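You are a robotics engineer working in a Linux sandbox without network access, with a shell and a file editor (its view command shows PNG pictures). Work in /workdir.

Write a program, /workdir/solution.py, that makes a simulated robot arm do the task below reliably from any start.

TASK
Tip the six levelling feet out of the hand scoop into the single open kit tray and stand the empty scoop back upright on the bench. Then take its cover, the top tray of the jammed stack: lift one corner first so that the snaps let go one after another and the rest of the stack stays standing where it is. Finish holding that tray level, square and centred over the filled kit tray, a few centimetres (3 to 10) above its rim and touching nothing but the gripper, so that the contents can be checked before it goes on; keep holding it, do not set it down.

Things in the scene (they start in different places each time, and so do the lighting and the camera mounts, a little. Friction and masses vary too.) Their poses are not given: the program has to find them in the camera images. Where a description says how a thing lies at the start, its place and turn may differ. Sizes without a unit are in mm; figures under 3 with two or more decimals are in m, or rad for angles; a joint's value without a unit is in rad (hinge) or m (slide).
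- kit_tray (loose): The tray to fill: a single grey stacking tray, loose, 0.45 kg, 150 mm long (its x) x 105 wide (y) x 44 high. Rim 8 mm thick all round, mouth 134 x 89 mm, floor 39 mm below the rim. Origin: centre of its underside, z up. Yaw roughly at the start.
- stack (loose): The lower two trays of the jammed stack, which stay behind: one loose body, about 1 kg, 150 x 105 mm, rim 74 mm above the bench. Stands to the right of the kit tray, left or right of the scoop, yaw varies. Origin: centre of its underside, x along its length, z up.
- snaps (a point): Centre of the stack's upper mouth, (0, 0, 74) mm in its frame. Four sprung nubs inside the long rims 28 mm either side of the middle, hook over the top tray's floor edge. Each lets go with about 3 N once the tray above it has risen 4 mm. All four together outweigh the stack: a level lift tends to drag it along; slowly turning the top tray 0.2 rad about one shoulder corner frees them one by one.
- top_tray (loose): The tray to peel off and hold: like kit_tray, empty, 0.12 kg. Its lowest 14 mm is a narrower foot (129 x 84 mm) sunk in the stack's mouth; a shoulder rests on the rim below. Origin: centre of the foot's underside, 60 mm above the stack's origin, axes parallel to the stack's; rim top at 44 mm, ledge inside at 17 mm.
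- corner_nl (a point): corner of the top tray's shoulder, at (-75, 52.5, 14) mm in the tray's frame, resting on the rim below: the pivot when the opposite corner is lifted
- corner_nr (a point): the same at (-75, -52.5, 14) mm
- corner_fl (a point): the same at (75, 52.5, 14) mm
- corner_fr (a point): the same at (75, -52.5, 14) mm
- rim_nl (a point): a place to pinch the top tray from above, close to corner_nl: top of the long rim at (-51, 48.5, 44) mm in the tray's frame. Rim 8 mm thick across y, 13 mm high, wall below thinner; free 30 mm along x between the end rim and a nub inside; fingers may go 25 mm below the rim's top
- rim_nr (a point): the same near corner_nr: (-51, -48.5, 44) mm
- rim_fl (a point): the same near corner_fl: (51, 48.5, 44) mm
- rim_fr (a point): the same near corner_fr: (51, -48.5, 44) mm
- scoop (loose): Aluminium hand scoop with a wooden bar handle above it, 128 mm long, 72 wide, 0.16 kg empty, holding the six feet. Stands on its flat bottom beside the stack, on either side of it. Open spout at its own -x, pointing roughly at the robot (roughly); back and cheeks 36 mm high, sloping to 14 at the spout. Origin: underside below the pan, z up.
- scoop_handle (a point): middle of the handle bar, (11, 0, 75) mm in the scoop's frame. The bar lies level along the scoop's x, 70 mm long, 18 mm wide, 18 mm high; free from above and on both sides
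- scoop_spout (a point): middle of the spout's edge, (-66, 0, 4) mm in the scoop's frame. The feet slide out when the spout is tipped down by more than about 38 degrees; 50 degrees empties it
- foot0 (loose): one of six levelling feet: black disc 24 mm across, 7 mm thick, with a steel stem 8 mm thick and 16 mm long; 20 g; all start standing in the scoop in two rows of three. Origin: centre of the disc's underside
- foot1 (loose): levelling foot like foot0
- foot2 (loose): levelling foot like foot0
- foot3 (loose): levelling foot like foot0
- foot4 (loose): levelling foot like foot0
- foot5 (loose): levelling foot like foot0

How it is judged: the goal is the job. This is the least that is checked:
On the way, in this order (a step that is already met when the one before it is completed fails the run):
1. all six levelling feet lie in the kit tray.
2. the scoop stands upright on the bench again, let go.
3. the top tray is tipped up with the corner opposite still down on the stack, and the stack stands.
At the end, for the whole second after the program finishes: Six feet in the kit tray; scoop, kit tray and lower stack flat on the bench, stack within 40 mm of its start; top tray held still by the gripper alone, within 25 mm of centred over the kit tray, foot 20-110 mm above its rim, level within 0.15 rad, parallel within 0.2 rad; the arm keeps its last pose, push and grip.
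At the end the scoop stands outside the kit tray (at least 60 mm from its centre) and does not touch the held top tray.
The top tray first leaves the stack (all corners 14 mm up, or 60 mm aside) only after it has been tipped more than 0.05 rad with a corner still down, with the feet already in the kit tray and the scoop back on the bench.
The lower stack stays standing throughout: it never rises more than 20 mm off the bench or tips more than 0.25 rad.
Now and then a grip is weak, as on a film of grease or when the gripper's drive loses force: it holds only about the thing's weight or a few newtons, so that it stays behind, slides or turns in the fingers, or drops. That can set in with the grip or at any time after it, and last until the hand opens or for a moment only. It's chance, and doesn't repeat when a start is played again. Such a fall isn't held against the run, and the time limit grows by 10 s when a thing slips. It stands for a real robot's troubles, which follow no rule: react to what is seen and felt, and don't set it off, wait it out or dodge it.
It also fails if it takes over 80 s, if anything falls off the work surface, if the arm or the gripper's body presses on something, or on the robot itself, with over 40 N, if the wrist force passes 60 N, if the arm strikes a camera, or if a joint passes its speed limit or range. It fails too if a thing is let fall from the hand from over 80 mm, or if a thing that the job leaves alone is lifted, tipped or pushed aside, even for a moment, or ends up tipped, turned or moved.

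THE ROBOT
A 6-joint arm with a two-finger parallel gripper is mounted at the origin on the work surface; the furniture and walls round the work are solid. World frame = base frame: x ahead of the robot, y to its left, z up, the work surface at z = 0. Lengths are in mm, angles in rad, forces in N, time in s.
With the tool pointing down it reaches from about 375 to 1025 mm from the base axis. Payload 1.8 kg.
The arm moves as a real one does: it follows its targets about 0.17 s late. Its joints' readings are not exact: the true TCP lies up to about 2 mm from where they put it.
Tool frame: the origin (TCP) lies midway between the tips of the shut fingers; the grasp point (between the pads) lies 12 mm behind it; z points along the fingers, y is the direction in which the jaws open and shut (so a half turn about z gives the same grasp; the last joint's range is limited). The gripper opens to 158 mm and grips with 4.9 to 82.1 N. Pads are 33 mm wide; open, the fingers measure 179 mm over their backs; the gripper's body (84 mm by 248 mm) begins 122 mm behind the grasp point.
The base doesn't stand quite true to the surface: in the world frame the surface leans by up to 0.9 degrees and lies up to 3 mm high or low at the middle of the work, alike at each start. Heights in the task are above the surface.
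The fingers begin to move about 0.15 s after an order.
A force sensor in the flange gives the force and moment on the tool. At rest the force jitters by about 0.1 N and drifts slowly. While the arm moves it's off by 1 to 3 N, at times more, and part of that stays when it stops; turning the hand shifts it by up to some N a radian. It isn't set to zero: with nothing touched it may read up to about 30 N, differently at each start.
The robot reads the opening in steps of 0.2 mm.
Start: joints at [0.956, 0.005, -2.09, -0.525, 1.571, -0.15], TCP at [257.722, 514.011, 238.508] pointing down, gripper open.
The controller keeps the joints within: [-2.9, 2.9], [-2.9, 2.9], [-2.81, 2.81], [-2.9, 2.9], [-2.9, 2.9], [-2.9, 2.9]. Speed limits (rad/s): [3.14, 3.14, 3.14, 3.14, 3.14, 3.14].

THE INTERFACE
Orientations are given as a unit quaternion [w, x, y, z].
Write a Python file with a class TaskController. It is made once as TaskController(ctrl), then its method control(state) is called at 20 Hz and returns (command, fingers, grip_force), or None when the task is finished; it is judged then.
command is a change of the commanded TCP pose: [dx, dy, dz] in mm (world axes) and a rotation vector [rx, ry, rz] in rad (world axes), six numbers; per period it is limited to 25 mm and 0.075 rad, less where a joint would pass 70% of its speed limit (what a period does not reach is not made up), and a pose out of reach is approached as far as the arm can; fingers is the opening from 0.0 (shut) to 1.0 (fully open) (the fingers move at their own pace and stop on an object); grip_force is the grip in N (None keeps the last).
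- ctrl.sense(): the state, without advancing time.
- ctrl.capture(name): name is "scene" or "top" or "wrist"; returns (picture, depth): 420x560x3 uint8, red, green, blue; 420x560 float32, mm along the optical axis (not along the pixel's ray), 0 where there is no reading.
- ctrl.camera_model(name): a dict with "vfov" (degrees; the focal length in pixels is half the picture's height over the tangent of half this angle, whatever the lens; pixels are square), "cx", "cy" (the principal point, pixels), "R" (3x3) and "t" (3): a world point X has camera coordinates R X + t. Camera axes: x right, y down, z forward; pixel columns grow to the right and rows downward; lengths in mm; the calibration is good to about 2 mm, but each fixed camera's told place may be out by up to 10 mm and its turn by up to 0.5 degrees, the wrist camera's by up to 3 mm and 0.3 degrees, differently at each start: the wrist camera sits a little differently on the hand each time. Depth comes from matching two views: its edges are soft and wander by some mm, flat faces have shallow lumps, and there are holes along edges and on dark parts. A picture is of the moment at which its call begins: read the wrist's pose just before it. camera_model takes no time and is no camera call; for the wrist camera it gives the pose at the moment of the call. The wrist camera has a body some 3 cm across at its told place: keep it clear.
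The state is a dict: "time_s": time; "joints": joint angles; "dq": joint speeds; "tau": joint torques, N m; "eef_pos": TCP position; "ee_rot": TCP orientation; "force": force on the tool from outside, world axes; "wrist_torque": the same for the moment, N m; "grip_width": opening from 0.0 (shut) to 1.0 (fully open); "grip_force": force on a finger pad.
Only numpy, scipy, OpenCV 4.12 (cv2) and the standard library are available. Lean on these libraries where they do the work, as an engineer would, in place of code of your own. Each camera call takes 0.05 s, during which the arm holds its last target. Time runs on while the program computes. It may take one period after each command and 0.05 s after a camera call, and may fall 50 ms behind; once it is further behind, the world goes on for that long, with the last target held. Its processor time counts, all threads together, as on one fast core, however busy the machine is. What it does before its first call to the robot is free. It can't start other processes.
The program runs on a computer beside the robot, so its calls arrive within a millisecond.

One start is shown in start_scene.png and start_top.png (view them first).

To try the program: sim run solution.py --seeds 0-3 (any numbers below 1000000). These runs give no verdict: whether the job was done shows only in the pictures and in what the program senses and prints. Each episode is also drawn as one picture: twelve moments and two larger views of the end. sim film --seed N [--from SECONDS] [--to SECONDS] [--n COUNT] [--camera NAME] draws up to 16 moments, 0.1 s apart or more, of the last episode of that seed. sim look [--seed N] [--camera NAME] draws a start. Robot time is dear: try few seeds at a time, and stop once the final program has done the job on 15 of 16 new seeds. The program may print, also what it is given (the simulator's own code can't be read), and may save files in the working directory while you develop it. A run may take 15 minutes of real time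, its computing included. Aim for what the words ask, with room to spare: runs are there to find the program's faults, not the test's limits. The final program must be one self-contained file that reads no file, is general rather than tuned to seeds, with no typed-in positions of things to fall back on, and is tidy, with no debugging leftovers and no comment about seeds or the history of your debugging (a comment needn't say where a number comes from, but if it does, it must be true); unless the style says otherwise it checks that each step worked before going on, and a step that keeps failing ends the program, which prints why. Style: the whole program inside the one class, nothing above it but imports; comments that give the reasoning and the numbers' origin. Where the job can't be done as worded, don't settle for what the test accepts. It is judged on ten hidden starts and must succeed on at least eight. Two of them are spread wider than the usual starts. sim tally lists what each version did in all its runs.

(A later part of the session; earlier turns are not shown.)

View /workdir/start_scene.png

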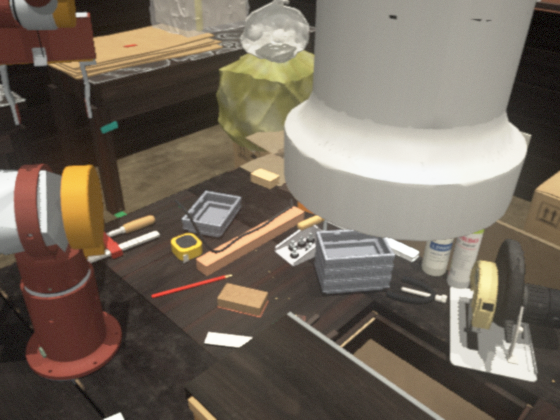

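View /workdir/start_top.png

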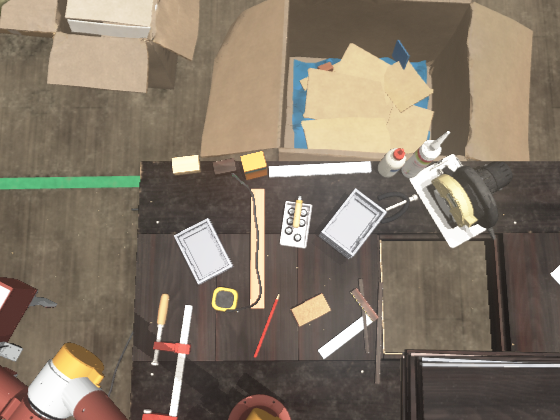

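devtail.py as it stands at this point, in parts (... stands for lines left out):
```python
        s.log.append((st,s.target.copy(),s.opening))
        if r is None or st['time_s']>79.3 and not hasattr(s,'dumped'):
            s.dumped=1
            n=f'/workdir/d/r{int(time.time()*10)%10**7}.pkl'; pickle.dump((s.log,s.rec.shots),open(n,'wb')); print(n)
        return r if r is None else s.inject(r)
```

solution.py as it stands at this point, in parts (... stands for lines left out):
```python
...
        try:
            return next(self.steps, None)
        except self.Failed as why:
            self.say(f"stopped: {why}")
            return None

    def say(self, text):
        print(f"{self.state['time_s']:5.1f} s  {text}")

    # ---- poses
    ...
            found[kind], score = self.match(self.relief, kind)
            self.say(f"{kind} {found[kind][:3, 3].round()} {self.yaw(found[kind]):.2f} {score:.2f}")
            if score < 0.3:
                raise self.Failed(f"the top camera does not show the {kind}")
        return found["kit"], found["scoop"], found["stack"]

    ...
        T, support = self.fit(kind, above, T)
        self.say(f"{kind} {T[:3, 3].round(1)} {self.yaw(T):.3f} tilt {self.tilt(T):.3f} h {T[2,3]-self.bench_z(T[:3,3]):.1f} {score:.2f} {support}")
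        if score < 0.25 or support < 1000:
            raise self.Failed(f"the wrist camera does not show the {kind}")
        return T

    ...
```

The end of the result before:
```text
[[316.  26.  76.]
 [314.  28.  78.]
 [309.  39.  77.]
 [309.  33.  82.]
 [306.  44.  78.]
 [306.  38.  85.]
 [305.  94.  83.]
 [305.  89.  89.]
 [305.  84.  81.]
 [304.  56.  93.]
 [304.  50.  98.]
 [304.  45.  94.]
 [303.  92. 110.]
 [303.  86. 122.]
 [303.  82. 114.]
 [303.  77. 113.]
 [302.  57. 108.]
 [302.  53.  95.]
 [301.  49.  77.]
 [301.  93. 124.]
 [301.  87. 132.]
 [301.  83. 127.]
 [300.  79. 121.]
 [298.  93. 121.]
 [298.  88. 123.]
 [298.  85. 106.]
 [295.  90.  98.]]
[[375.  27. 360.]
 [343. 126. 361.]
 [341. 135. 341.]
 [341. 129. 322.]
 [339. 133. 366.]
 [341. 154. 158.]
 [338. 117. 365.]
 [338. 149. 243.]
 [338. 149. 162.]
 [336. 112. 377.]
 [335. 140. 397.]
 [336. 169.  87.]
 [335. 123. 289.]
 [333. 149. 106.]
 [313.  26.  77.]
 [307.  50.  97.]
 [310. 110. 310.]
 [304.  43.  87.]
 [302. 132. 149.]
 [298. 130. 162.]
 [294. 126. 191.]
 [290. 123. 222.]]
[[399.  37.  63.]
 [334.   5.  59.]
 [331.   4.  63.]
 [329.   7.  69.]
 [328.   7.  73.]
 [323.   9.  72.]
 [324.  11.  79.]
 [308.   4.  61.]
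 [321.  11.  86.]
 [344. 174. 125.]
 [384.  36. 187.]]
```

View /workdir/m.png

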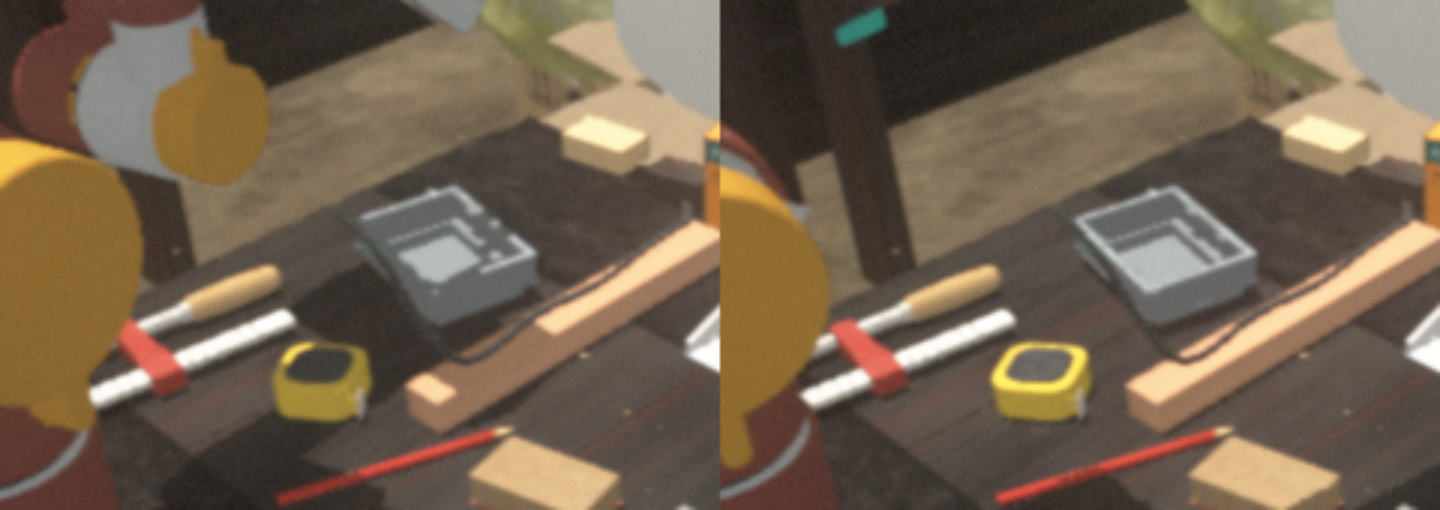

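```bash
cd /workdir; cat > solution.py <<'E'
import cv2
import numpy as np
from scipy import ndimage
from scipy.optimize import least_squares
from scipy.spatial.transform import Rotation


class TaskController:
    """Pours the feet into the kit tray, then peels the cover off the stack and holds it over the kit.

    The top camera finds things roughly; the wrist camera then fits a model of each to its depth
    picture, good to a millimetre or two. The job is a generator that yields one command a period.
    Poses are 4x4 matrices. Lengths are in mm, angles in rad, forces in N.
    """

    class Failed(Exception):
        """The job cannot go on: the program ends and prints why."""

    class Slipped(Exception):
        """A grasp went wrong: put down what is still held, look again and try again."""

    DT = 0.05
    STROKE = 158.0
    DOWN = np.diag([1.0, -1.0, -1.0, 1.0])      # the tool pointing down, its x along a thing's x
    ABOVE_ALL = 122.0                           # fingertips this high clear the stack (104)
    VIEW_HEIGHT = 175.0                         # keeps the gripper's body over the tall bottles

    # Height maps cover the part of the bench that the arm can reach.
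    CELL = 3.0
    MAP_CORNER = np.array([270.0, -560.0])
    MAP_SHAPE = (180, 330)

    # Sizes from the task's description.
    RIM = 44.0                                  # height of a tray
    SEAT = 60.0                                 # the cover's underside above the stack's
    PITCH = 30.0                                # from one nested tray to the next
    SPOUT = np.array([-66.0, 0.0, 4.0])
    OUTLINE = {"scoop": (66.0, 36.0), "tray": (75.0, 52.5)}     # half length, half width

    # ------------------------------------------------------------------ interface

    def __init__(self, ctrl):
        self.ctrl = ctrl
        self.state = None
        self.target = None                      # the commanded tool pose
        self.opening, self.grip = self.STROKE, 30.0
        self.held = None                        # what is in the fingers, see take()
        self.bench = np.zeros(3)                # the surface: z = a x + b y + c
        self.relief = None                      # heights of all that the job leaves alone
        self.tall = None                        # points high enough to meet the gripper's body
        self.kit = self.stack = self.scoop = self.cover = None      # poses as last seen
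        self.spilled = []                       # feet seen outside the kit tray and the scoop
        self.steps = self.job()

    def control(self, state):
        self.state = state
        if self.target is None:
            self.target = self.tool()
        try:
            return next(self.steps, None)
        except self.Failed as why:
            self.say(f"stopped: {why}")
            return None

    def say(self, text):
        print(f"{self.state['time_s']:5.1f} s  {text}")

    # ------------------------------------------------------------------ poses

    @staticmethod
    def pose(p=(0, 0, 0), yaw=0.0, pitch=0.0, roll=0.0):
        T = np.eye(4)
        T[:3, :3] = Rotation.from_euler("ZYX", [yaw, pitch, roll]).as_matrix()
        T[:3, 3] = p
        return T

    @staticmethod
    def turn(rotvec, about):
        T = np.eye(4)
        T[:3, :3] = Rotation.from_rotvec(rotvec).as_matrix()
        T[:3, 3] = about - T[:3, :3] @ about
        return T

    @staticmethod
    def raised(T, dz):
        T = T.copy()
        T[2, 3] += dz
        return T

    @staticmethod
    def local(T, points):
        return (points - T[:3, 3]) @ T[:3, :3]

    @staticmethod
    def world(T, points):
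        return np.asarray(points, float) @ T[:3, :3].T + T[:3, 3]

    @staticmethod
    def yaw(T):
        return np.arctan2(T[1, 0], T[0, 0])

    @staticmethod
    def tilt(T):
        return np.arccos(np.clip(T[2, 2], -1, 1))

    @staticmethod
    def wrap(angle, period=2 * np.pi):
        return (angle + period / 2) % period - period / 2

    @staticmethod
    def apart(A, B):
        """Distance and angle between two poses."""
        return (np.linalg.norm(A[:3, 3] - B[:3, 3]),
                Rotation.from_matrix(A[:3, :3].T @ B[:3, :3]).magnitude())

    def height(self, points):
        """Height above the bench, which leans a little in the robot's frame."""
        return points[..., 2] - points[..., :2] @ self.bench[:2] - self.bench[2]

    def on_bench(self, p, yaw, height=0.0):
        """The pose of a thing standing parallel to the bench at p's x and y."""
        lean = self.turn([self.bench[1], -self.bench[0], 0], np.zeros(3))
        T = self.pose([p[0], p[1], 0]) @ lean @ self.pose(yaw=yaw)
        return self.raised(T, height - self.height(T[:3, 3]))

    def stands(self, T):
        return self.tilt(T) < 0.1 and abs(self.height(T[:3, 3])) < 4

    def underside(self, kind, T):
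        """Height of the lowest corner of a thing's bounding box."""
        a, b = self.OUTLINE[kind]
        corners = [(x, y, z) for x in (-a, a) for y in (-b, b) for z in (0, 38)]
        return self.height(self.world(T, corners)).min()

    # ------------------------------------------------------------------ the arm

    def tool(self):
        state = self.ctrl.sense()
        T = np.eye(4)
        T[:3, :3] = Rotation.from_quat(np.roll(state["ee_rot"], -1)).as_matrix()
        T[:3, 3] = state["eef_pos"]
        return T

    def width(self):
        return self.state["grip_width"] * self.STROKE

    @staticmethod
    def joints(T):
        """Joint angles for a tool pose, and the height of joint 4, which hangs low when pouring.

        The link lengths were fitted to the arm's own joint and TCP readings.
        """
        base, side, upper, fore, link, hand = 304.1, 86.23, 451.74, 423.04, 199.95, 305.29
        flange = np.array([[0, -1, 0], [0, 0, -1], [1, 0, 0]])
        w = T[:3, 3] - hand * T[:3, 2]
        q1 = np.arctan2(w[1], w[0]) - np.arcsin(min(1.0, side / np.hypot(w[0], w[1])))
        rest = Rotation.from_euler("z", -q1) * Rotation.from_matrix(T[:3, :3] @ flange.T)
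        pitch, q5, q6 = rest.as_euler("YZY")
        r = w[0] * np.cos(q1) + w[1] * np.sin(q1) - link * np.sin(pitch)
        z = w[2] - base - link * np.cos(pitch)
        bend = np.arccos(np.clip((r * r + z * z - upper ** 2 - fore ** 2) / (2 * upper * fore), -1, 1))
        q2 = np.arctan2(r, z) - np.arctan2(fore * np.sin(bend), upper + fore * np.cos(bend))
        return np.array([q1, q2, -bend, pitch - q2 - bend, q5, -q6]), z + base

    def comfortable(self, T):
        """Off the joint limits and the wrist's singularity, with joint 4 well above the clutter."""
        q, wrist_z = self.joints(T)
        return (-2.68 < q[2] < -0.4 and abs(q[3]) < 2.6 and 0.35 < q[4] < 2.79 and abs(q[5]) < 2.7
                and wrist_z > 230)

    def clearance(self, T):
        """Room between the gripper's body or its camera and the tall things on the bench."""
        x, y, z = self.local(T, self.tall).T
        body = self.box(x, y, z, (-42, 42), (-124, 124), (-300, -134))
        camera = self.box(x, y, z, (55, 95), (-30, 10), (-247, -207))
        return np.minimum(body, camera).min(initial=999.0)

    def tick(self, T=None):
        """One period: command the pose T, then feel whether the held thing is still there."""
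        step = np.zeros(6)
        if T is not None:
            step[:3] = T[:3, 3] - self.target[:3, 3]
            step[3:] = Rotation.from_matrix(T[:3, :3] @ self.target[:3, :3].T).as_rotvec()
            self.target = T
        yield step, self.opening / self.STROKE, self.grip
        if self.held and self.held["watched"] and self.width() < self.held["width"] - 5:
            raise self.Slipped(f"the {self.held['kind']} has left the fingers")

    def wait(self, seconds):
        for _ in range(round(seconds / self.DT)):
            yield from self.tick()

    def settle(self):
        """Wait out the arm's lag, then until it is still."""
        yield from self.wait(0.25)
        for _ in range(12):
            if np.abs(self.state["dq"]).max() < 0.015:
                break
            yield from self.tick()

    def glide(self, path, speed=380.0, spin=1.2, accel=1100.0, until=None):
        """Follow path(0..1) with a cosine speed profile. True if until() cut the move short.

        Joints are kept to 1.8 rad/s, below the 2.2 at which the controller drops part of a command.
        """
        poses = [path(s) for s in np.linspace(0, 1, 7)]
        length, angle = 6 * np.max([self.apart(a, b) for a, b in zip(poses, poses[1:])], axis=0)
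        swing = 6 * np.abs(np.diff([self.joints(T)[0] for T in poses], axis=0)).max()
        seconds = np.pi * max(length / speed / 2, angle / spin / 2, swing / 1.8 / 2,
                              np.sqrt(length / accel / 2), np.sqrt(angle / 4.0 / 2))
        n = max(1, int(np.ceil(seconds / self.DT)))
        for i in range(1, n + 1):
            yield from self.tick(path((1 - np.cos(np.pi * i / n)) / 2))
            if until and until():
                return True
            if i % 10 == 0:                     # a look costs one period, so only twice a second
                self.check_hold()
        return False

    def move(self, goal, about=(0, 0, 0), **pace):
        """Go to a tool pose so that the tool-frame point `about` travels in a straight line."""
        def numbers(T):
            yaw, pitch, roll = Rotation.from_matrix((T @ self.DOWN)[:3, :3]).as_euler("ZYX")
            q1 = self.joints(T)[0][0]           # yaw is unwrapped the way joint 6 has to turn
            return np.array([*self.world(T, about), q1 + self.wrap(yaw - q1), pitch, roll])

        def path(s):
            v = a + s * (b - a)
            return self.pose(v[:3], *v[3:]) @ back

        a, b = numbers(self.target), numbers(goal)
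        back = self.DOWN @ self.pose(-np.asarray(about, float))
        return (yield from self.glide(path, **pace))

    def backed_off(self, T, least=0.0):
        """T drawn back along the fingers until their tips are above everything."""
        back = (self.ABOVE_ALL - self.height(T[:3, 3])) / max(0.4, -T[2, 2])
        return T @ self.pose([0, 0, -max(least, back)])

    def pushed_back(self, newtons):
        """A test for contact from below. The sensor has no zero, so it counts from now."""
        rest = self.state["force"][2]
        return lambda: self.state["force"][2] - rest > newtons

    def open_to(self, opening):
        self.held, self.opening = None, opening
        for _ in range(30):
            yield from self.tick()
            if abs(self.width() - opening) < 3:
                return

    def squeeze(self, force):
        self.opening, self.grip = 0.0, force
        yield from self.wait(0.25)
        widths = []
        for _ in range(30):
            yield from self.tick()
            widths.append(self.width())
            if len(widths) > 3 and abs(widths[-4] - widths[-1]) < 0.3:
                break
        return widths[-1]

    # ------------------------------------------------------------------ pictures and maps

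    def shoot(self, name):
        """World points with their colours and pixel numbers, less the hand and the smeared edges."""
        tool, cam = self.tool(), self.ctrl.camera_model(name)
        picture, depth = self.ctrl.capture(name)
        good = depth > 0
        if name == "wrist":
            good &= np.hypot(*np.gradient(depth)) < 5
        v, u = np.nonzero(good)
        d = depth[good]
        focal = depth.shape[0] / 2 / np.tan(np.radians(cam["vfov"]) / 2)
        rays = np.column_stack([(u - cam["cx"]) / focal * d, (v - cam["cy"]) / focal * d, d])
        points = (rays - cam["t"]) @ np.asarray(cam["R"])
        keep = (self.height(points) > -40) & (points[:, 0] > self.MAP_CORNER[0])
        if name == "wrist":
            x, y, z = self.local(tool, points).T
            behind_pad = np.abs(y) - self.width() / 2
            keep &= ~((np.abs(x) < 24) & (z < 6) & (behind_pad > -2) & (behind_pad < 22))
            keep &= z > (-60 if self.held else 6)
        return dict(points=points[keep], colours=picture[good][keep], tool=tool, depth=depth,
                    pixels=np.flatnonzero(good)[keep])

    def view(self, p, z=None):
        """A wrist picture of the place p from above, with the fingers out of the way."""
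        if self.height(self.target[:3, 3]) < self.ABOVE_ALL - 1:
            yield from self.move(self.backed_off(self.target))
        self.opening = self.STROKE
        # The camera sits on the hand's far side: stopping 35 short centres p in the picture.
        xy = np.array([p[0] - 35, p[1]])
        xy *= max(1.0, 400 / np.linalg.norm(xy))
        yield from self.move(self.pose([*xy, z or self.VIEW_HEIGHT]) @ self.DOWN)
        yield from self.settle()
        return self.shoot("wrist")

    def fit_bench(self, points):
        p = points[np.abs(points[:, 2]) < 25][::15]
        A = np.column_stack([p[:, :2], np.ones(len(p))])
        self.bench = least_squares(lambda c: A @ c - p[:, 2], [0, 0, np.median(p[:, 2])], jac=lambda c: A,
                                   loss="cauchy", f_scale=1.5, x_scale=[0.01, 0.01, 3]).x

    def cells(self, points):
        cell = np.round((points[..., :2] - self.MAP_CORNER) / self.CELL).astype(int)
        return tuple(np.clip(cell, 0, np.array(self.MAP_SHAPE) - 1).T)

    def height_map(self, points):
        """The greatest height in each cell; -inf where nothing was seen."""
        heights = np.full(self.MAP_SHAPE, -np.inf)
        np.maximum.at(heights, self.cells(points), self.height(points))
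        return heights

    def outside(self, kind, T, xy=None):
        """How far the points xy (all the map's cells if None) lie outside a standing thing's outline."""
        if xy is None:
            xy = np.moveaxis(np.indices(self.MAP_SHAPE), 0, -1) * self.CELL + self.MAP_CORNER
        return (np.abs((xy - T[:2, 3]) @ T[:2, :2]) - self.OUTLINE[kind]).max(-1)

    def terrain(self, without):
        """The relief with the job's own things in it, but for the one in the hand."""
        heights = self.relief.copy()
        things = [("tray", self.kit, self.RIM),
                  ("tray", self.stack, self.SEAT + self.RIM - (self.PITCH if without == "tray" else 0))]
        if without != "scoop":
            things.append(("scoop", self.scoop, 86.0))
        for kind, T, top in things:
            heights[self.outside(kind, T) < 2] = top
        for foot in self.spilled:
            heights[self.cells(foot)] = 25.0
        return heights

    def carry_height(self, kind, a, b):
        """Height at which a thing's underside clears all between a and b, however it is turned.

        It is kept low, so that little harm is done if the grip fails on the way.
        """
        lane = np.zeros(self.MAP_SHAPE, np.uint8)
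        ends = [tuple(int(c) for c in self.cells(T[:3, 3])[::-1]) for T in (a, b)]
        cv2.line(lane, *ends, 1, int(2 * np.hypot(*self.OUTLINE[kind]) / self.CELL))
        return np.clip(self.terrain(kind)[lane > 0].max() + 16, 30, 125)

    def free_place(self, kind, near, hold):
        """The nearest bare, reachable patch of bench on which to stand the held thing."""
        terrain = self.terrain(kind)
        taken = np.float32((terrain > 6) | (terrain < -8))
        a, b = self.OUTLINE[kind]
        size = (2 * a + 14, 2 * b + (34 if kind == "tray" else 14))    # a tray's fingers go outside it
        xy = np.moveaxis(np.indices(self.MAP_SHAPE), 0, -1) * self.CELL + self.MAP_CORNER
        away = np.linalg.norm(xy - near[:2, 3], axis=-1) + 1e4 * (np.linalg.norm(xy, axis=-1) < 410)
        options = []
        for yaw in self.yaw(near) + np.radians(np.arange(-180, 180, 20)):
            shape = np.zeros((71, 71), np.float32)
            corners = cv2.boxPoints(((35, 35), np.divide(size, self.CELL), np.degrees(yaw)))
            cv2.fillConvexPoly(shape, np.int32(np.round(corners[:, ::-1])), 1)
            # Each covered cell that is not bare counts as much as 25 mm more of carrying.
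            cost = away + 25 * cv2.filter2D(taken, -1, shape) + 60 * abs(self.wrap(yaw - self.yaw(near)))
            cell = np.unravel_index(cost.argmin(), cost.shape)
            options.append((cost[cell], self.on_bench(xy[cell], yaw)))
        for _, T in sorted(options, key=lambda option: option[0]):
            T = self.within_roll(kind, T, hold)
            if self.comfortable(T @ hold) and self.clearance(T @ hold) > 15 and abs(self.yaw(T)) < 2.2:
                return T
        raise self.Failed(f"there is no free place to put the {kind}")

    def within_roll(self, kind, T, hold):
        """T, leant over if need be so that the hand rolls no more than 0.95 rad.

        A scoop picked up from its side cannot be set down upright without the gripper's body meeting
        the bench; let go at the remaining 0.6 rad it is past its balance and drops on to its bottom.
        """
        roll = np.arctan2(-hold[1, 2], -hold[2, 2])
        T = T @ self.pose(roll=np.clip(roll, -0.95, 0.95) - roll)
        return self.raised(T, -self.underside(kind, T))

    # ------------------------------------------------------------------ finding things

    def match(self, heights, kind, near=None):
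        """Best place and yaw of a standing thing in a height map, and its score from 0 to 1.

        Each of three zones (rim or handle, inside, surroundings) votes with the share of its cells
        that lie in the expected band of heights. The bands are wide: the top camera blurs thin parts.
        """
        half = 33
        gx, gy = (np.indices((2 * half + 1,) * 2) - half) * self.CELL
        lo, hi = np.zeros(2, int), np.array(self.MAP_SHAPE)
        yaws = np.radians(np.arange(-90, 90, 6))        # trays are symmetric, the spout faces the robot
        if near is not None:
            centre = np.array(self.cells(near[:3, 3]))
            span = half + 12                            # 36 mm, more than the top camera can be out
            lo, hi = np.maximum(centre - span, lo), np.minimum(centre + span + 1, hi)
            yaws = self.yaw(near) + np.radians(np.arange(-12, 13, 4))
        heights = heights[lo[0]:hi[0], lo[1]:hi[1]]
        bands = {"kit": [(18, 55), (-5, 20), (-15, 18)],
                 "stack": [(85, 118), (55, 85), (-50, 60)],
                 "scoop": [(58, 95), (2, 48), (-50, 45)]}[kind]
        votes = [np.where(np.isfinite(heights), (heights > a) & (heights < b), 0.5).astype(np.float32)
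                 for a, b in bands]
        best, place = -1.0, None
        for yaw in yaws:
            x = gx * np.cos(yaw) + gy * np.sin(yaw)
            y = gy * np.cos(yaw) - gx * np.sin(yaw)
            if kind == "scoop":
                edge = np.maximum(np.abs(x - 16) - 35, np.abs(y) - 9)
                pan = (np.abs(x - 4) < 46) & (np.abs(y) < 36)
                zones = [edge < -1, pan & (edge > 8), (edge > 12) & (edge < 24)]
            else:
                edge = np.maximum(np.abs(x) - 75, np.abs(y) - 52.5)
                zones = [np.abs(edge + 4) < 3.5, edge < -18, (edge > 9) & (edge < 16)]
            score = np.prod([cv2.filter2D(v, -1, np.float32(z / z.sum()), borderType=cv2.BORDER_CONSTANT)
                             for v, z in zip(votes, zones)], axis=0)
            cell = np.unravel_index(score.argmax(), score.shape)
            if score[cell] > best:
                best, place = score[cell], (self.MAP_CORNER + (lo + cell) * self.CELL, yaw)
        return self.on_bench(*place), best

    @staticmethod
    def box(x, y, z, xs, ys, zs):
        return np.sqrt((x - np.clip(x, *xs)) ** 2 + (y - np.clip(y, *ys)) ** 2 + (z - np.clip(z, *zs)) ** 2)

    def distance(self, kind, p):
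        """Distance from points in a thing's frame to those of its surfaces that can be seen.

        Sizes that the task does not give (the scoop's back wall, the ends of its bar, the width of
        the tray's ledge) were measured in wrist depth pictures.
        """
        x, y, z = p[:, 0], np.abs(p[:, 1]), p[:, 2]
        if kind == "scoop":
            cheek = np.clip(14 + (x + 66) * 24 / 86, 14, 38)
            return np.min([np.hypot(x - np.clip(x, -19, 51), np.hypot(y, z - 75) - 9),     # bar
                           self.box(x, y, z, (51, 65), (0, 3), (70, 79)),                  # its rod
                           self.box(x, y, z, (-66, 51), (0, 35), (4, 4)),                  # floor
                           self.box(x, y, z, (-66, 51), (35, 35), (0, cheek)),             # cheeks
                           self.box(x, y, z, (51, 51), (0, 35), (0, 38))], axis=0)         # back
        # A tray has the same section all round: rim, its inner face, outer wall, ledge, step, floor.
        edge = np.maximum(np.abs(x) - 75, y - 52.5)
        section = [((-7, -1), (44, 44)), ((-8, -8), (31, 44)), ((0, 0), (14, 44)),
                   ((-15.5, -4), (17, 17)), ((-15.5, -15.5), (5, 17)), ((-60, -15.5), (5, 5))]
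        return np.min([np.hypot(edge - np.clip(edge, *e), z - np.clip(z, *h)) for e, h in section], axis=0)

    def on_surface(self, kind, T, points, within):
        p = self.local(T, points)
        near = (np.abs(p - [0, 0, 40]) < np.add([76, 54, 46], within)).all(1)
        near[near] = self.distance(kind, p[near]) < within
        return near

    def fit(self, kind, points, guesses):
        """The pose that best explains the points, from the likeliest guesses; None if none does."""
        def support(T, within, among=points):
            return self.on_surface(kind, T, among, within).sum()

        def change(v):
            return self.pose(v[:3], *(v[3:] / 60))      # turns in mm at the thing's own radius

        points = points[np.linalg.norm(points - guesses[0][:3, 3], axis=1) < 220]
        few = points[::1 + len(points) // 6000]
        fits = []
        for T in sorted(guesses, key=lambda T: -support(T, 5, few))[:3]:
            for scale in (3.5, 1.5):
                p = self.local(T, points[self.on_surface(kind, T, points, 4 * scale)])
                if len(p) < 100:
                    break
                p = p[::1 + len(p) // 1200]
                T = T @ change(least_squares(lambda v: self.distance(kind, self.local(change(v), p)),
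                                             np.zeros(6), loss="cauchy", f_scale=scale, x_scale=scale,
                                             max_nfev=12, ftol=1e-4).x)
            fits.append(T)
        T = max(fits, key=lambda T: support(T, 2, few))
        # Any flat face matches a floor, so the handle or the rim has to be there as well.
        z = self.local(T, points[self.on_surface(kind, T, points, 2)])[:, 2]
        top, enough = (66, (350, 900)) if kind == "scoop" else (41, (700, 4000))
        return T if (z > top).sum() > enough[0] and len(z) > enough[1] else None

    def refit(self, kind, shot, *guesses):
        """fit() without the bench, which is easily taken for a thing's floor."""
        points = shot["points"]
        return self.fit(kind, points[self.height(points) > 2.7], guesses)

    def find_standing(self, kind, shot, near):
        """The scoop, the kit tray or the stack's cover, standing within some centimetres of `near`."""
        guess, _ = self.match(self.height_map(shot["points"]), kind, near)
        guess = self.raised(guess, self.SEAT if kind == "stack" else 0)
        T = self.refit("scoop" if kind == "scoop" else "tray", shot, guess)
        if T is None:
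            raise self.Failed(f"the wrist camera does not show the {kind}")
        return T

    def new_points(self, shot, known):
        """Which points are neither part of the relief nor of the `known` (kind, pose) pairs."""
        points = shot["points"]
        new = self.height(points) > ndimage.maximum_filter(self.relief, 5)[self.cells(points)].clip(0) + 4
        for kind, T in known:
            new[new] = ~self.on_surface(kind, T, points[new], 4.5)
        return new

    def lower_trays(self):
        return [("tray", self.kit), ("tray", self.stack), ("tray", self.raised(self.stack, self.PITCH))]

    def find_scoop(self, shot):
        """The scoop, however it lies. Among new things only its handle is the colour of wood."""
        T = self.refit("scoop", shot, self.scoop)
        if T is not None and self.stands(T) and self.apart(T, self.scoop)[0] < 8:
            return T
        new = self.new_points(shot, self.lower_trays() + [("tray", self.cover)])
        points, (red, _, blue) = shot["points"][new], shot["colours"][new].T.astype(float)
        wood = points[(red > 40) & (blue < 0.72 * red)]
        for reach in (70, 45):
            if len(wood) > 150:
                wood = wood[np.linalg.norm(wood - np.median(wood, axis=0), axis=1) < reach]
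        if len(wood) <= 150:
            return None
        centre = wood.mean(axis=0)
        along = np.linalg.svd(wood - centre, full_matrices=False)[2][0]
        guesses = [self.pose(centre - [0, 0, 7], np.arctan2(u[1], u[0]), -np.arcsin(u[2]), roll)
                   @ self.pose([-16, 0, -75]) for u in (along, -along) for roll in np.arange(-2.2, 2.3, 0.1)]
        return self.fit("scoop", points, guesses)

    def find_cover(self, shot):
        """The cover, wherever it has come to rest. Its floor is the largest new flat face."""
        new = self.new_points(shot, self.lower_trays() + [("scoop", self.scoop)])
        points = shot["points"][new]
        points = points[np.linalg.norm(points[:, :2] - self.cover[:2, 3], axis=1) < 200]
        if len(points) < 2000:
            return None
        few = points[::1 + len(points) // 2000]
        a, b, c = few[np.random.default_rng(0).integers(len(few), size=(3, 150))]
        normals = np.cross(b - a, c - a)
        normals /= np.linalg.norm(normals, axis=1, keepdims=True) + 1e-9
        flat = np.abs(few @ normals.T - (a * normals).sum(1)) < 2
        floor = few[flat[:, (flat.sum(0) * (np.abs(normals[:, 2]) > 0.4)).argmax()]]
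        floor = floor[np.linalg.norm(floor - np.median(floor, axis=0), axis=1) < 80]
        n = np.linalg.svd(floor - floor.mean(0), full_matrices=False)[2][2]
        n *= np.sign(n[2])
        plane = self.pose(floor.mean(0), 0, np.arctan2(n[0], n[2]), -np.arcsin(n[1]))
        guesses = [plane @ self.pose([0, 0, -5], yaw) for yaw in np.arange(0, np.pi, 0.1)]
        return self.fit("tray", points, guesses)

    def feet_in_scoop(self, shot):
        """Whether anything stands in the pan. One foot covers about 250 pixels."""
        x, y, z = self.local(self.scoop, shot["points"]).T
        return ((x > -66) & (x < 43) & (np.abs(y) < 27) & (z > 9.5) & (z < 34)).sum() > 60

    def find_spilled(self, shot):
        """Feet outside the kit tray and the scoop, each as the middle of its underside."""
        points = shot["points"]
        new = self.new_points(shot, self.lower_trays() + [("tray", self.cover), ("scoop", self.scoop)])
        xy = points[:, :2]
        new &= (self.outside("tray", self.kit, xy) > 4) & (self.outside("scoop", self.scoop, xy) > 3)
        edge = self.outside("tray", self.cover, xy)
        new &= (edge > 5) | (edge < -10)
        ground = ndimage.median_filter(self.relief, 3)[self.cells(points)].clip(0)
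        ground[edge < 0] = self.SEAT + 5
        above = self.height(points) - ground
        new &= (above < 40) & (ground < 70) & (np.linalg.norm(xy, axis=1) > 330)
        points, above, ground, feet = points[new], above[new], ground[new], []
        while len(points) and above.max() > 14:         # however it lies, a foot is over 20 mm high
            centre = points[above.argmax(), :2]
            for _ in range(4):
                centre = points[np.linalg.norm(points[:, :2] - centre, axis=1) < 15, :2].mean(axis=0)
            part = np.linalg.norm(points[:, :2] - centre, axis=1) < 18
            if (above[part] > 6).sum() > 70:
                feet.append(self.on_bench(centre, 0, np.median(ground[part]))[:3, 3])
            part[above.argmax()] = True
            points, above, ground = points[~part], above[~part], ground[~part]
        return feet

    # ------------------------------------------------------------------ holding things

    def remember_hold(self, shot, T):
        """Note the held thing's pose in the hand, and the depth of its pixels to compare with later."""
        kind, points = self.held["kind"], shot["points"]
        own = self.on_surface(kind, T, points, 4)
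        if kind == "scoop":
            own &= self.local(T, points)[:, 2] > 60     # the handle only: the feet move in the pan
        pixels = shot["pixels"][own]
        self.held.update(pose=np.linalg.inv(shot["tool"]) @ T, pixels=pixels, depth=shot["depth"].flat[pixels])

    def check_hold(self):
        """Raise Slipped if the held thing has moved. At rest 95% of its pixels keep within 2.6 mm."""
        if self.held and self.held["watched"] and "pixels" in self.held:
            depth = self.ctrl.capture("wrist")[1].flat[self.held["pixels"]]
            moved = (np.abs(depth - self.held["depth"]) > 3.2) & (depth > 0)
            if moved.sum() > 0.2 * np.count_nonzero(depth):
                raise self.Slipped(f"the {self.held['kind']} has moved in the fingers")

    def measure_hold(self):
        """The held thing's pose, which may have swung about the pads or slid towards the tips."""
        shot = self.shoot("wrist")
        guesses = [shot["tool"] @ self.pose([0, 0, slide]) @ self.turn([0, swing, 0], np.array([0, 0, -22.0]))
                   @ self.held["pose"] for slide in (0, 8, 16) for swing in np.arange(-1.2, 1.25, 0.12)]
        T = self.refit(self.held["kind"], shot, *guesses)
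        if T is not None:
            self.remember_hold(shot, T)
        return T

    def hold(self):
        """The tool's pose in the held thing's frame."""
        return np.linalg.inv(self.held["pose"])

    def reach(self, goal, opening):
        """Bring the fingers down along their own axis to `goal`."""
        if self.height(self.target[:3, 3]) < self.ABOVE_ALL - 1:
            yield from self.move(self.backed_off(self.target))
        self.opening = opening
        yield from self.move(self.backed_off(goal, least=45))
        yield from self.open_to(opening)
        if (yield from self.move(goal, speed=150, until=self.pushed_back(10))):
            raise self.Slipped("the fingers met something on the way down")
        yield from self.settle()

    def take(self, kind, T, grasps, size):
        """Grip a thing `size` thick with the first of the grasps (tool poses) that has room."""
        grasps = [G for G in grasps if self.comfortable(G) and G[2, 2] < -0.55]
        if not grasps:
            raise self.Failed(f"the {kind} lies where the hand cannot take it")
        # 30 mm of room covers the error of the top camera, which saw the tall things.
        goal = max(grasps, key=lambda G: min(30.0, self.clearance(G)))
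        yield from self.reach(goal, size + 26)
        rest, planned = self.state["force"][2], np.linalg.inv(self.tool()) @ T
        width = yield from self.squeeze(60.0)
        if not size - 4 < width < size + 8:
            raise self.Slipped(f"the fingers missed the {kind}")
        self.held = dict(kind=kind, width=width, watched=True, origin=T, rest=rest)
        shot = self.shoot("wrist")
        T = self.refit(kind, shot, shot["tool"] @ planned)
        if T is None or self.apart(T, shot["tool"] @ planned)[1] > 0.05:
            T = shot["tool"] @ planned                  # the fingers hide much; the view from above is better
        self.remember_hold(shot, T)

    def lift(self, height):
        """Straight up until the held thing's underside is at `height`."""
        rise = height - self.underside(self.held["kind"], self.target @ self.held["pose"])
        if rise > 1:
            yield from self.move(self.raised(self.target, rise), accel=700)

    def carry(self, goal):
        """Take the held thing over everything in the way until it hangs above `goal`."""
        kind, now = self.held["kind"], self.target @ self.held["pose"]
        height = self.carry_height(kind, now, goal)
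        if np.linalg.norm(now[:2, 3] - goal[:2, 3]) < 10 and self.apart(now, goal)[1] < 0.3:
            return
        yield from self.lift(height)
        over = self.raised(goal, max(0.0, height - self.underside(kind, goal)))
        yield from self.move(over @ self.hold(), about=self.held["pose"][:3, 3], accel=800)

    def put(self, place):
        """Stand the held thing at `place`, feeling for the bench, and let go."""
        kind, hold = self.held["kind"], self.hold()
        yield from self.carry(place)
        yield from self.move(self.raised(place, 6) @ hold, accel=900)
        yield from self.settle()
        self.held["watched"] = False                    # from here a slip does no harm
        yield from self.move(self.raised(place, -3) @ hold, speed=25, until=self.pushed_back(4))
        yield from self.wait(0.2)
        self.note(kind, place)
        yield from self.open_to(self.width() + 24)

    def note(self, kind, T):
        if kind == "scoop":
            self.scoop = T
        elif kind == "tray":
            self.cover = T

    def recover(self, why):
        """After a slip: a grip that has failed once is not trusted, so put the thing down and let go."""
        self.say(f"{why}; trying again")
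        held = self.held
        if held and "pose" in held:
            held["watched"] = False
            kind = held["kind"]
            self.note(kind, self.tool() @ held["pose"])
            yield from self.wait(0.2)
            T = self.measure_hold() if self.width() > held["width"] - 5 else None
            if T is not None:
                self.note(kind, T)
                if self.apart(T, held["origin"])[0] < 6 or held.get("seated"):
                    pass                                # it stayed behind and is still supported
                else:
                    held["watched"] = "by feel"
                    del held["pixels"]
                    try:
                        yield from self.put(self.free_place(kind, T, self.hold()))
                    except self.Slipped:
                        self.note(kind, self.tool() @ held["pose"])
        if self.held or self.opening == 0:
            yield from self.open_to(min(self.STROKE, self.width() + 24))

    # ------------------------------------------------------------------ the steps of the job

    def survey(self):
        """Find the three things, and map everything else on the bench."""
        top = self.shoot("top")["points"]
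        self.fit_bench(top)
        coarse = self.height_map(top)
        rough = {}
        for kind in ("kit", "scoop", "stack"):
            rough[kind], score = self.match(coarse, kind)
            if score < 0.25:
                raise self.Failed(f"the top camera does not show the {kind}")
        top[:, 2] = self.height(top)

        first = yield from self.view(rough["kit"][:3, 3])
        self.target = first["tool"]                     # at the start the arm had sagged off its target
        self.fit_bench(first["points"])
        self.kit = self.find_standing("kit", first, rough["kit"])
        second = yield from self.view(rough["scoop"][:3, 3])
        both = np.vstack([first["points"], second["points"]])
        self.fit_bench(both)
        self.scoop = self.find_standing("scoop", second, rough["scoop"])

        # The two things seen by both cameras give the top camera's error.
        error = (self.kit - rough["kit"] + self.scoop - rough["scoop"])[:2, 3] / 2
        top[:, :2] += error
        top[:, 2] += top[:, :2] @ self.bench[:2] + self.bench[2]
        self.tall = top[(top[:, 2] > 125) & (top[:, 2] < 340) & (top[:, 1] < self.kit[1, 3])]
        guess = self.on_bench(rough["stack"][:2, 3] + error, self.yaw(rough["stack"]), self.SEAT)
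        self.cover = self.refit("tray", second, guess)
        if self.cover is None:                          # partly hidden from here; seen again before use
            self.cover = guess
        self.stack = self.on_bench(self.cover[:3, 3], self.yaw(self.cover))

        # Relief: the wrist camera's where it has seen, else the top camera's, without the job's things.
        fine, coarse = self.height_map(both), ndimage.median_filter(self.height_map(top), 3)
        for kind, T in (("tray", self.kit), ("tray", self.stack), ("scoop", self.scoop)):
            outside = self.outside(kind, T)
            fine[outside < 7], coarse[outside < 16] = 0.0, 0.0
        self.relief = np.where(np.isfinite(fine), fine, np.maximum(coarse, -40.0))

    def take_scoop(self):
        """Pinch the bar 25 mm up the pads, over the centre of mass, the tips clear of the feet."""
        T = self.scoop
        up = T[2, :3]                                   # the vertical, in the scoop's frame
        roll = np.arctan2(-up[1], up[2])
        roll = 0.0 if abs(roll) < 0.75 else np.sign(roll) * np.pi / 2       # the bar has four flats
        bar = T @ self.pose([0, 0, 75], roll=roll)
        pitch = np.arctan2(bar[2, 0], bar[2, 2])
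        pitch -= np.clip(pitch, -0.2, 0.2)              # square to the bar unless it slopes much
        depth = min(25.0, self.height(bar[:3, 3]) - 5)
        grasps = [bar @ self.pose([x, 0, 0], pitch=pitch) @ self.pose([0, 0, -depth], flip) @ self.DOWN
                  for flip in (0, np.pi) for x in (9, 2)]
        yield from self.take("scoop", T, grasps, 18.0)
        # A short first lift shows a weak grip while the scoop has nowhere to fall.
        yield from self.move(self.raised(self.target, 10), accel=400)
        yield from self.wait(0.2)
        self.check_hold()

    def pouring(self, yaw, angle):
        """The scoop tipped by `angle`, its spout 12 mm above the rim.

        The spout stays 18 mm short of the tray's middle, as the feet leave it with some speed.
        """
        over = self.pose(self.world(self.kit, [0, 0, self.RIM + 12]), yaw)
        return over @ self.pose([18, 0, 0], pitch=-angle) @ self.pose(-self.SPOUT)

    def pour(self):
        """Tip the held scoop to 58 degrees (50 empties it) about its spout."""
        full, hold = np.radians(58), self.hold()
        spout = self.world(self.held["pose"], self.SPOUT)
        # Along the tray there is most room for the feet, but tipping towards the base folds the arm
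        # up; among the headings that suit the arm take one near the long axis that needs little turn.
        start = self.yaw(self.scoop)
        yaws = [yaw for yaw in self.yaw(self.kit) + np.radians(np.arange(0, 360, 10))
                if all(self.comfortable(self.pouring(yaw, a) @ hold) for a in (0, full / 2, full))]
        if not yaws:
            raise self.Failed("the arm cannot tip the scoop over the kit tray")
        yaw = min(yaws, key=lambda y: np.sin(y - self.yaw(self.kit)) ** 2 + 0.2 * abs(self.wrap(y - start)))
        yield from self.carry(self.pouring(yaw, 0))
        yield from self.move(self.pouring(yaw, 0.3) @ hold, about=spout, accel=700)
        self.check_hold()
        yield from self.move(self.pouring(yaw, full) @ hold, about=spout, spin=0.5)
        yield from self.wait(0.8)
        self.check_hold()
        yield from self.move(self.raised(self.pouring(yaw, 0), 10) @ hold, about=spout)

    def fetch(self, foot, into_scoop):
        """Pick up one spilled foot and lay it in the kit tray, or in the scoop."""
        shot = yield from self.view(foot, self.ABOVE_ALL + 30)
        feet = [f for f in self.find_spilled(shot) if np.linalg.norm(f - foot) < 25]
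        if not feet:
            return False
        foot = min(feet, key=lambda f: np.linalg.norm(f - foot))
        points = shot["points"]
        away = np.linalg.norm(points[:, :2] - foot[:2], axis=1)
        others = points[(away > 16) & (away < 60) & (points[:, 2] > foot[2] + 4)]

        def in_the_way(G):
            x, y, _ = np.abs(self.local(G, others)).T
            return ((x < 20) & (y < 34)).sum() + 3 * abs(self.yaw(G)) + np.linalg.norm(G[:2, 3] - foot[:2])

        grasps = [self.pose(foot + [0, 0, 2.5], yaw) @ self.pose([x, 0, 0]) @ self.DOWN
                  for yaw in np.arange(-1.57, 1.57, 0.2) for x in (0, -7, 7)]
        grasp = min(grasps, key=in_the_way)
        if self.joints(grasp)[0][2] < -2.78:
            raise self.Failed("a foot has fallen out of the arm's reach")
        yield from self.reach(grasp, 40.0)
        width = yield from self.squeeze(25.0)
        if width < 5:
            raise self.Slipped("the fingers missed a foot")
        self.held = dict(kind="foot", width=9.0, watched=True)      # it may turn from disc to stem
        if into_scoop:          # leaning, so that the tips reach in under the end of the handle
            drop = self.scoop @ self.pose([-32, 0, 12], pitch=-0.3) @ self.DOWN
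        else:                   # low over the pile, a little off the middle where most feet lie
            drop = self.kit @ self.pose([-25, 0, 32]) @ self.DOWN
        yield from self.move(self.backed_off(self.target))
        yield from self.move(self.backed_off(drop))
        yield from self.move(drop, speed=200, until=self.pushed_back(6))
        yield from self.wait(0.15)
        yield from self.open_to(max(self.width() + 8, 32.0))
        return True

    def look_for(self, kind):
        """Find the scoop or the cover near where it was last known, from up to three places."""
        find, last = (self.find_scoop, self.scoop) if kind == "scoop" else (self.find_cover, self.cover)
        for aside in (0, 70, -70):
            shot = yield from self.view(last[:3, 3] + [0, aside, 0])
            T = find(shot)
            if T is not None:
                self.note(kind, T)
                return shot
        raise self.Failed(f"the {kind} has fallen where it cannot be made out")

    def look_for_feet(self, first):
        """List the spilled feet, from the picture `first` and from above each of the trays."""
        over_kit = yield from self.view(self.kit[:3, 3])
        self.kit = self.find_standing("kit", over_kit, self.kit)
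        over_stack = yield from self.view(self.stack[:3, 3])
        self.cover = self.find_standing("stack", over_stack, self.stack)
        self.stack = self.on_bench(self.cover[:3, 3], self.yaw(self.cover))
        self.spilled = []
        for shot in (over_kit, first, over_stack):
            self.spilled += [f for f in self.find_spilled(shot)
                             if all(np.linalg.norm(f - g) > 16 for g in self.spilled)]

    def fill_kit(self):
        """Repeat until the scoop stands empty and no foot lies about: then all six are in the kit."""
        home = self.on_bench(self.scoop[:3, 3], self.yaw(self.scoop))
        loaded, untouched = True, True
        for _ in range(8):
            try:
                if not self.stands(self.scoop):
                    self.say("the scoop has fallen; standing it up")
                    untouched = False
                    yield from self.take_scoop()
                    yield from self.put(self.free_place("scoop", home, self.hold()))
                elif loaded or self.spilled:
                    while self.spilled:
                        # The job is to pour and then stand the scoop, so the last foot goes by scoop.
                        last = len(self.spilled) == 1 and not loaded
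                        if (yield from self.fetch(self.spilled.pop(), last)):
                            loaded |= last
                    if loaded:
                        yield from self.take_scoop()
                        yield from self.pour()
                        yield from self.put(home if untouched else self.free_place("scoop", home, self.hold()))
            except self.Slipped as why:
                yield from self.recover(why)
            shot = yield from self.look_for("scoop")
            if not self.stands(self.scoop):
                continue
            loaded = self.feet_in_scoop(shot)
            if loaded and untouched and self.apart(self.scoop, home)[0] < 8 and self.never_carried:
                continue
            yield from self.look_for_feet(shot)
            if not loaded and not self.spilled:
                return
            untouched = False
            self.say(f"{len(self.spilled)} feet spilled, the scoop is {'not ' if loaded else ''}empty")
        raise self.Failed("the feet could not all be brought into the kit tray")

    def peel(self):
        """Turn the held cover about one shoulder corner until all four snaps have let go."""
        self.held["seated"] = True
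        start, T = self.target, self.target @ self.held["pose"]
        angle = max(0.06, 0.21 - self.tilt(T))

        def swing(corner, part):
            # Raising the cover along this slant puts the nubs 130, 98, 80 and 48 mm from the axis,
            # so that they go one by one.
            axis = T[:3, :3] @ [-corner[1] * np.sin(0.42), corner[0] * np.cos(0.42), 0]
            return self.turn(part * angle * axis, self.world(T, [75 * corner[0], 52.5 * corner[1], 14]))

        def merit(corner):
            if self.tilt(T) > 0.05:                     # already tipped by an earlier try: go on that way
                return -self.world(T, [75 * corner[0], 52.5 * corner[1], 0])[2]
            end = swing(corner, 1) @ start              # the hand leans towards the pivot
            return min(self.clearance(end), 60) + 100 * self.comfortable(end) - 0.1 * np.hypot(*end[:2, 3])

        corner = max([(-1, 1), (-1, -1), (1, 1), (1, -1)], key=merit)
        sink, periods = 0.0, 60
        for i in range(1, periods + 1):
            # Lean on the pivot with about 4 N: it stays down, and helps to hold the stack down.
            push = self.state["force"][2] - self.held["rest"]
            sink = np.clip(sink + 0.015 * (4 - push), -1.5, 3.0)
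            yield from self.tick(self.raised(swing(corner, (1 - np.cos(np.pi * i / periods)) / 2) @ start, -sink))
            if i % 15 == 0:
                self.check_hold()
        yield from self.wait(0.3)
        self.check_hold()
        # The cover weighs 1.2 N and the stack 10 N: a short lift tells whether it is free.
        yield from self.move(self.raised(self.target, 6 + sink), speed=25)
        yield from self.settle()
        if self.held["rest"] - self.state["force"][2] > 6:
            yield from self.move(start, speed=30, spin=0.3)
            raise self.Slipped("the snaps have not let go")
        self.check_hold()
        self.held["seated"] = False
        yield from self.move(self.raised(self.target, 22), speed=80)

    def show_cover(self):
        """Take the cover and hold it level, square and centred 55 mm above the kit tray's rim."""
        T = self.cover
        # Gripped across both long rims the cover hangs in balance, and the pads, which are wider than
        # the gap beside a nub, stay outside. The tips end 9 mm above the rim of the tray below.
        if abs(self.yaw(T)) > np.pi / 2:
            T = T @ self.pose(yaw=np.pi)
        pitch = np.arctan2(T[2, 0], T[2, 2])
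        pitch -= np.clip(pitch, -0.25, 0.25)
        grasps = [T @ self.pose([x, 0, 35], pitch=pitch) @ self.pose([0, 0, -12]) @ self.DOWN
                  for x in (0, -15, 15, -30, 30, -45, 45)]
        yield from self.take("tray", T, grasps, 105.0)
        seats = (self.raised(self.stack, self.SEAT), self.raised(self.kit, self.PITCH))
        if any(np.linalg.norm(T[:3, 3] - seat[:3, 3]) < 16 for seat in seats):
            yield from self.peel()
        yaw = self.yaw(T) + self.wrap(self.yaw(self.kit) - self.yaw(T), np.pi)
        goal = self.on_bench(self.kit[:3, 3], yaw, self.RIM + 55)
        if not self.comfortable(goal @ self.hold()):
            goal = goal @ self.pose(yaw=np.pi)
        yield from self.carry(goal)
        for _ in range(3):
            yield from self.move(goal @ self.hold(), accel=700)
            yield from self.settle()
            self.check_hold()
            T = self.measure_hold()
            if T is None:
                raise self.Slipped("the cover is not seen in the hand")
            off, askew = self.apart(T, goal)
            if off < 6 and askew < 0.04:
                return
        raise self.Failed("the cover cannot be brought over the kit tray")

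    def job(self):
        self.never_carried = False
        yield from self.survey()
        yield from self.fill_kit()
        self.say("the feet are in the kit tray and the scoop stands on the bench")
        for _ in range(5):
            try:
                yield from self.show_cover()
                self.say("holding the cover over the kit tray")
                return
            except self.Slipped as why:
                yield from self.recover(why)
                yield from self.look_for("tray")
        raise self.Failed("the cover keeps slipping")
E
cat > devtail.py <<'E'

import pickle, time
_Base=TaskController
np.set_printoptions(precision=1,suppress=True)
class Rec:
    def __init__(s,c): s.c=c; s.shots=[]
    def sense(s): return s.c.sense()
    def camera_model(s,n): return s.c.camera_model(n)
    def capture(s,n):
        st=s.c.sense(); m=s.c.camera_model(n); r=s.c.capture(n); s.shots.append((n,st,m,r[0],r[1])); return r
class TaskController(_Base):
    def __init__(s,c):
        s.rec=Rec(c); s.log=[]; super().__init__(s.rec)
    def inject(s,r): return r
    def d(s,T): return None if T is None else f"{T[:3,3]} yaw {s.yaw(T):.2f} tilt {s.tilt(T):.2f} h {s.height(T[:3,3]):.1f}"
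    def fit(s,kind,points,guesses):
        T=super().fit(kind,points,guesses)
        if T is None or len(guesses)>1 and not s.held: s.say(f"  [{len(s.rec.shots)-1}] fit {kind} n={len(guesses)} {s.d(T)}")
        return T
    def take(s,kind,T,grasps,size):
        yield from super().take(kind,T,grasps,size)
        s.say(f"  took {kind} {s.d(T)} clear {s.clearance(s.target):.0f} dev {np.round(s.apart(s.tool()@s.held['pose'],T),2).tolist()} pix {len(s.held['pixels'])}")
    def put(s,place):
        s.say(f"  put {s.d(place)}"); yield from super().put(place)
    def look_for_feet(s,first):
        yield from super().look_for_feet(first)
        if s.spilled: s.say(f"  spilled {np.array(s.spilled).tolist()}")
    def control(s,st):
        try: r=super().control(st)
        except Exception:
            import traceback; print(traceback.format_exc()); r=None
        s.log.append((st,s.target.copy(),s.opening))
        if r is None or st['time_s']>79.3 and not hasattr(s,'dumped'):
            s.dumped=1
            if r is None: s.rec.capture('top'); s.rec.capture('scene')
            n=f'/workdir/d/r{int(time.time()*10)%10**7}.pkl'; pickle.dump((s.log,s.rec.shots),open(n,'wb')); print(n, 'kit',s.d(s.kit))
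        return r if r is None else s.inject(r)
E
cat solution.py devtail.py > dev.py; time sim run dev.py --seeds 2-5
```

```text
seed 2: ran (36.31 s, 1.71 s of it while the program computed)
  peaks (forces smoothed over 0.04 s; joint_speed as a share of its limit): {'wrist_N': 11.18, 'joint_speed': 0.37}
  printed:
      7.4 s    took scoop [ 542.2 -110.9    2.1] yaw -0.21 tilt 0.02 h 0.1 clear 175 dev [0.91, 0.01] pix 2597
     15.8 s    put [ 542.2 -110.9    2. ] yaw -0.21 tilt 0.02 h 0.0
     24.8 s  the feet are in the kit tray and the scoop stands on the bench
     26.8 s    took tray [ 506.7 -258.1   63. ] yaw -0.12 tilt 0.02 h 59.2 clear 141 dev [1.08, 0.0] pix 28112
     34.7 s  holding the cover over the kit tray
    /workdir/d/r2201851.pkl kit [551.4 221.4  -2.6] yaw -0.70 tilt 0.02 h -0.2
seed 3: stopped at 40.74 s: the program stopped with an error, or used up its computing time (40.74 s, 1.34 s of it while the program computed)
  peaks (forces smoothed over 0.04 s; joint_speed as a share of its limit): {'wrist_N': 11.99, 'joint_speed': 0.44}
  printed:
    Traceback (most recent call last):
      File "/workdir/dev.py", line 990, in control
        n=f'/workdir/d/r{int(time.time()*10)%10**7}.pkl'; pickle.dump((s.log,s.rec.shots),open(n,'wb')); print(n, 'kit',s.d(s.kit))
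                                                          ~~~~~~~~~~~^^^^^^^^^^^^^^^^^^^^^^^^^^^^^^^^^^
    OSError: [Errno 27] File too large
      6.9 s    took scoop [ 540.2 -115.1    3.1] yaw 0.04 tilt 0.02 h 0.4 clear 161 dev [1.22, 0.02] pix 2734
     15.2 s    put [ 540.2 -115.1    2.6] yaw 0.04 tilt 0.01 h 0.0
     24.7 s  the feet are in the kit tray and the scoop stands on the bench
     26.6 s    took tray [ 501.9 -282.7   64.4] yaw -0.13 tilt 0.01 h 60.0 clear 126 dev [1.15, 0.01] pix 28100
     28.2 s  the tray has moved in the fingers; trying again
     30.2 s    [27] fit tray n=32 [ 500.8 -282.2   64.3] yaw 3.01 tilt 0.01 h 60.0
     32.2 s    took tray [ 500.8 -282.2   64.3] yaw -0.13 tilt 0.01 h 60.0 clear 126 dev [1.01, 0.01] pix 28387
     40.5 s  holding the cover over the kit tray
seed 4: ran (37.77 s, 1.87 s of it while the program computed)
  peaks (forces smoothed over 0.04 s; joint_speed as a share of its limit): {'wrist_N': 11.22, 'joint_speed': 0.44}
  printed:
      8.0 s    took scoop [ 556.6 -271.3    3.5] yaw 0.06 tilt 0.01 h -0.1 clear 64 dev [1.9, 0.02] pix 2646
     17.0 s    put [ 556.6 -271.3    3.5] yaw 0.06 tilt 0.01 h 0.0
     27.1 s  the feet are in the kit tray and the scoop stands on the bench
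     29.2 s    took tray [ 523.  -115.2   60.7] yaw -0.03 tilt 0.01 h 59.4 clear 186 dev [1.1, 0.0] pix 27074
     36.2 s  holding the cover over the kit tray
    /workdir/d/r2201787.pkl kit [481.5 178.3  -2.9] yaw -0.75 tilt 0.01 h -0.3
seed 5: stopped at 32.47 s: the force at the wrist passed 60 N (32.47 s, 1.48 s of it while the program computed)
  peaks (forces smoothed over 0.04 s; joint_speed as a share of its limit): {'wrist_N': 65.78, 'joint_speed': 0.54}
  printed:
      7.7 s    took scoop [ 556.9 -252.9    2.6] yaw -0.04 tilt 0.02 h 0.1 clear 81 dev [1.34, 0.02] pix 2665
     16.9 s    put [ 556.9 -252.9    2.5] yaw -0.04 tilt 0.01 h 0.0
     27.4 s    spilled [[722.2204021856992, 97.77372571098523, -1.10283041560534], [730.0949514204624, 173.39291054598863, -2.054408439352929]]
     27.4 s  2 feet spilled, the scoop is empty
seed 2 drawn, picture: /workdir/pics/film_8_2.png
seed 3 drawn, picture: /workdir/pics/film_8_3.png
seed 4 drawn, picture: /workdir/pics/film_8_4.png
seed 5 drawn, picture: /workdir/pics/film_8_5.png
4 run

real	2m24.886s
user	0m0.028s
sys	0m0.010s
```

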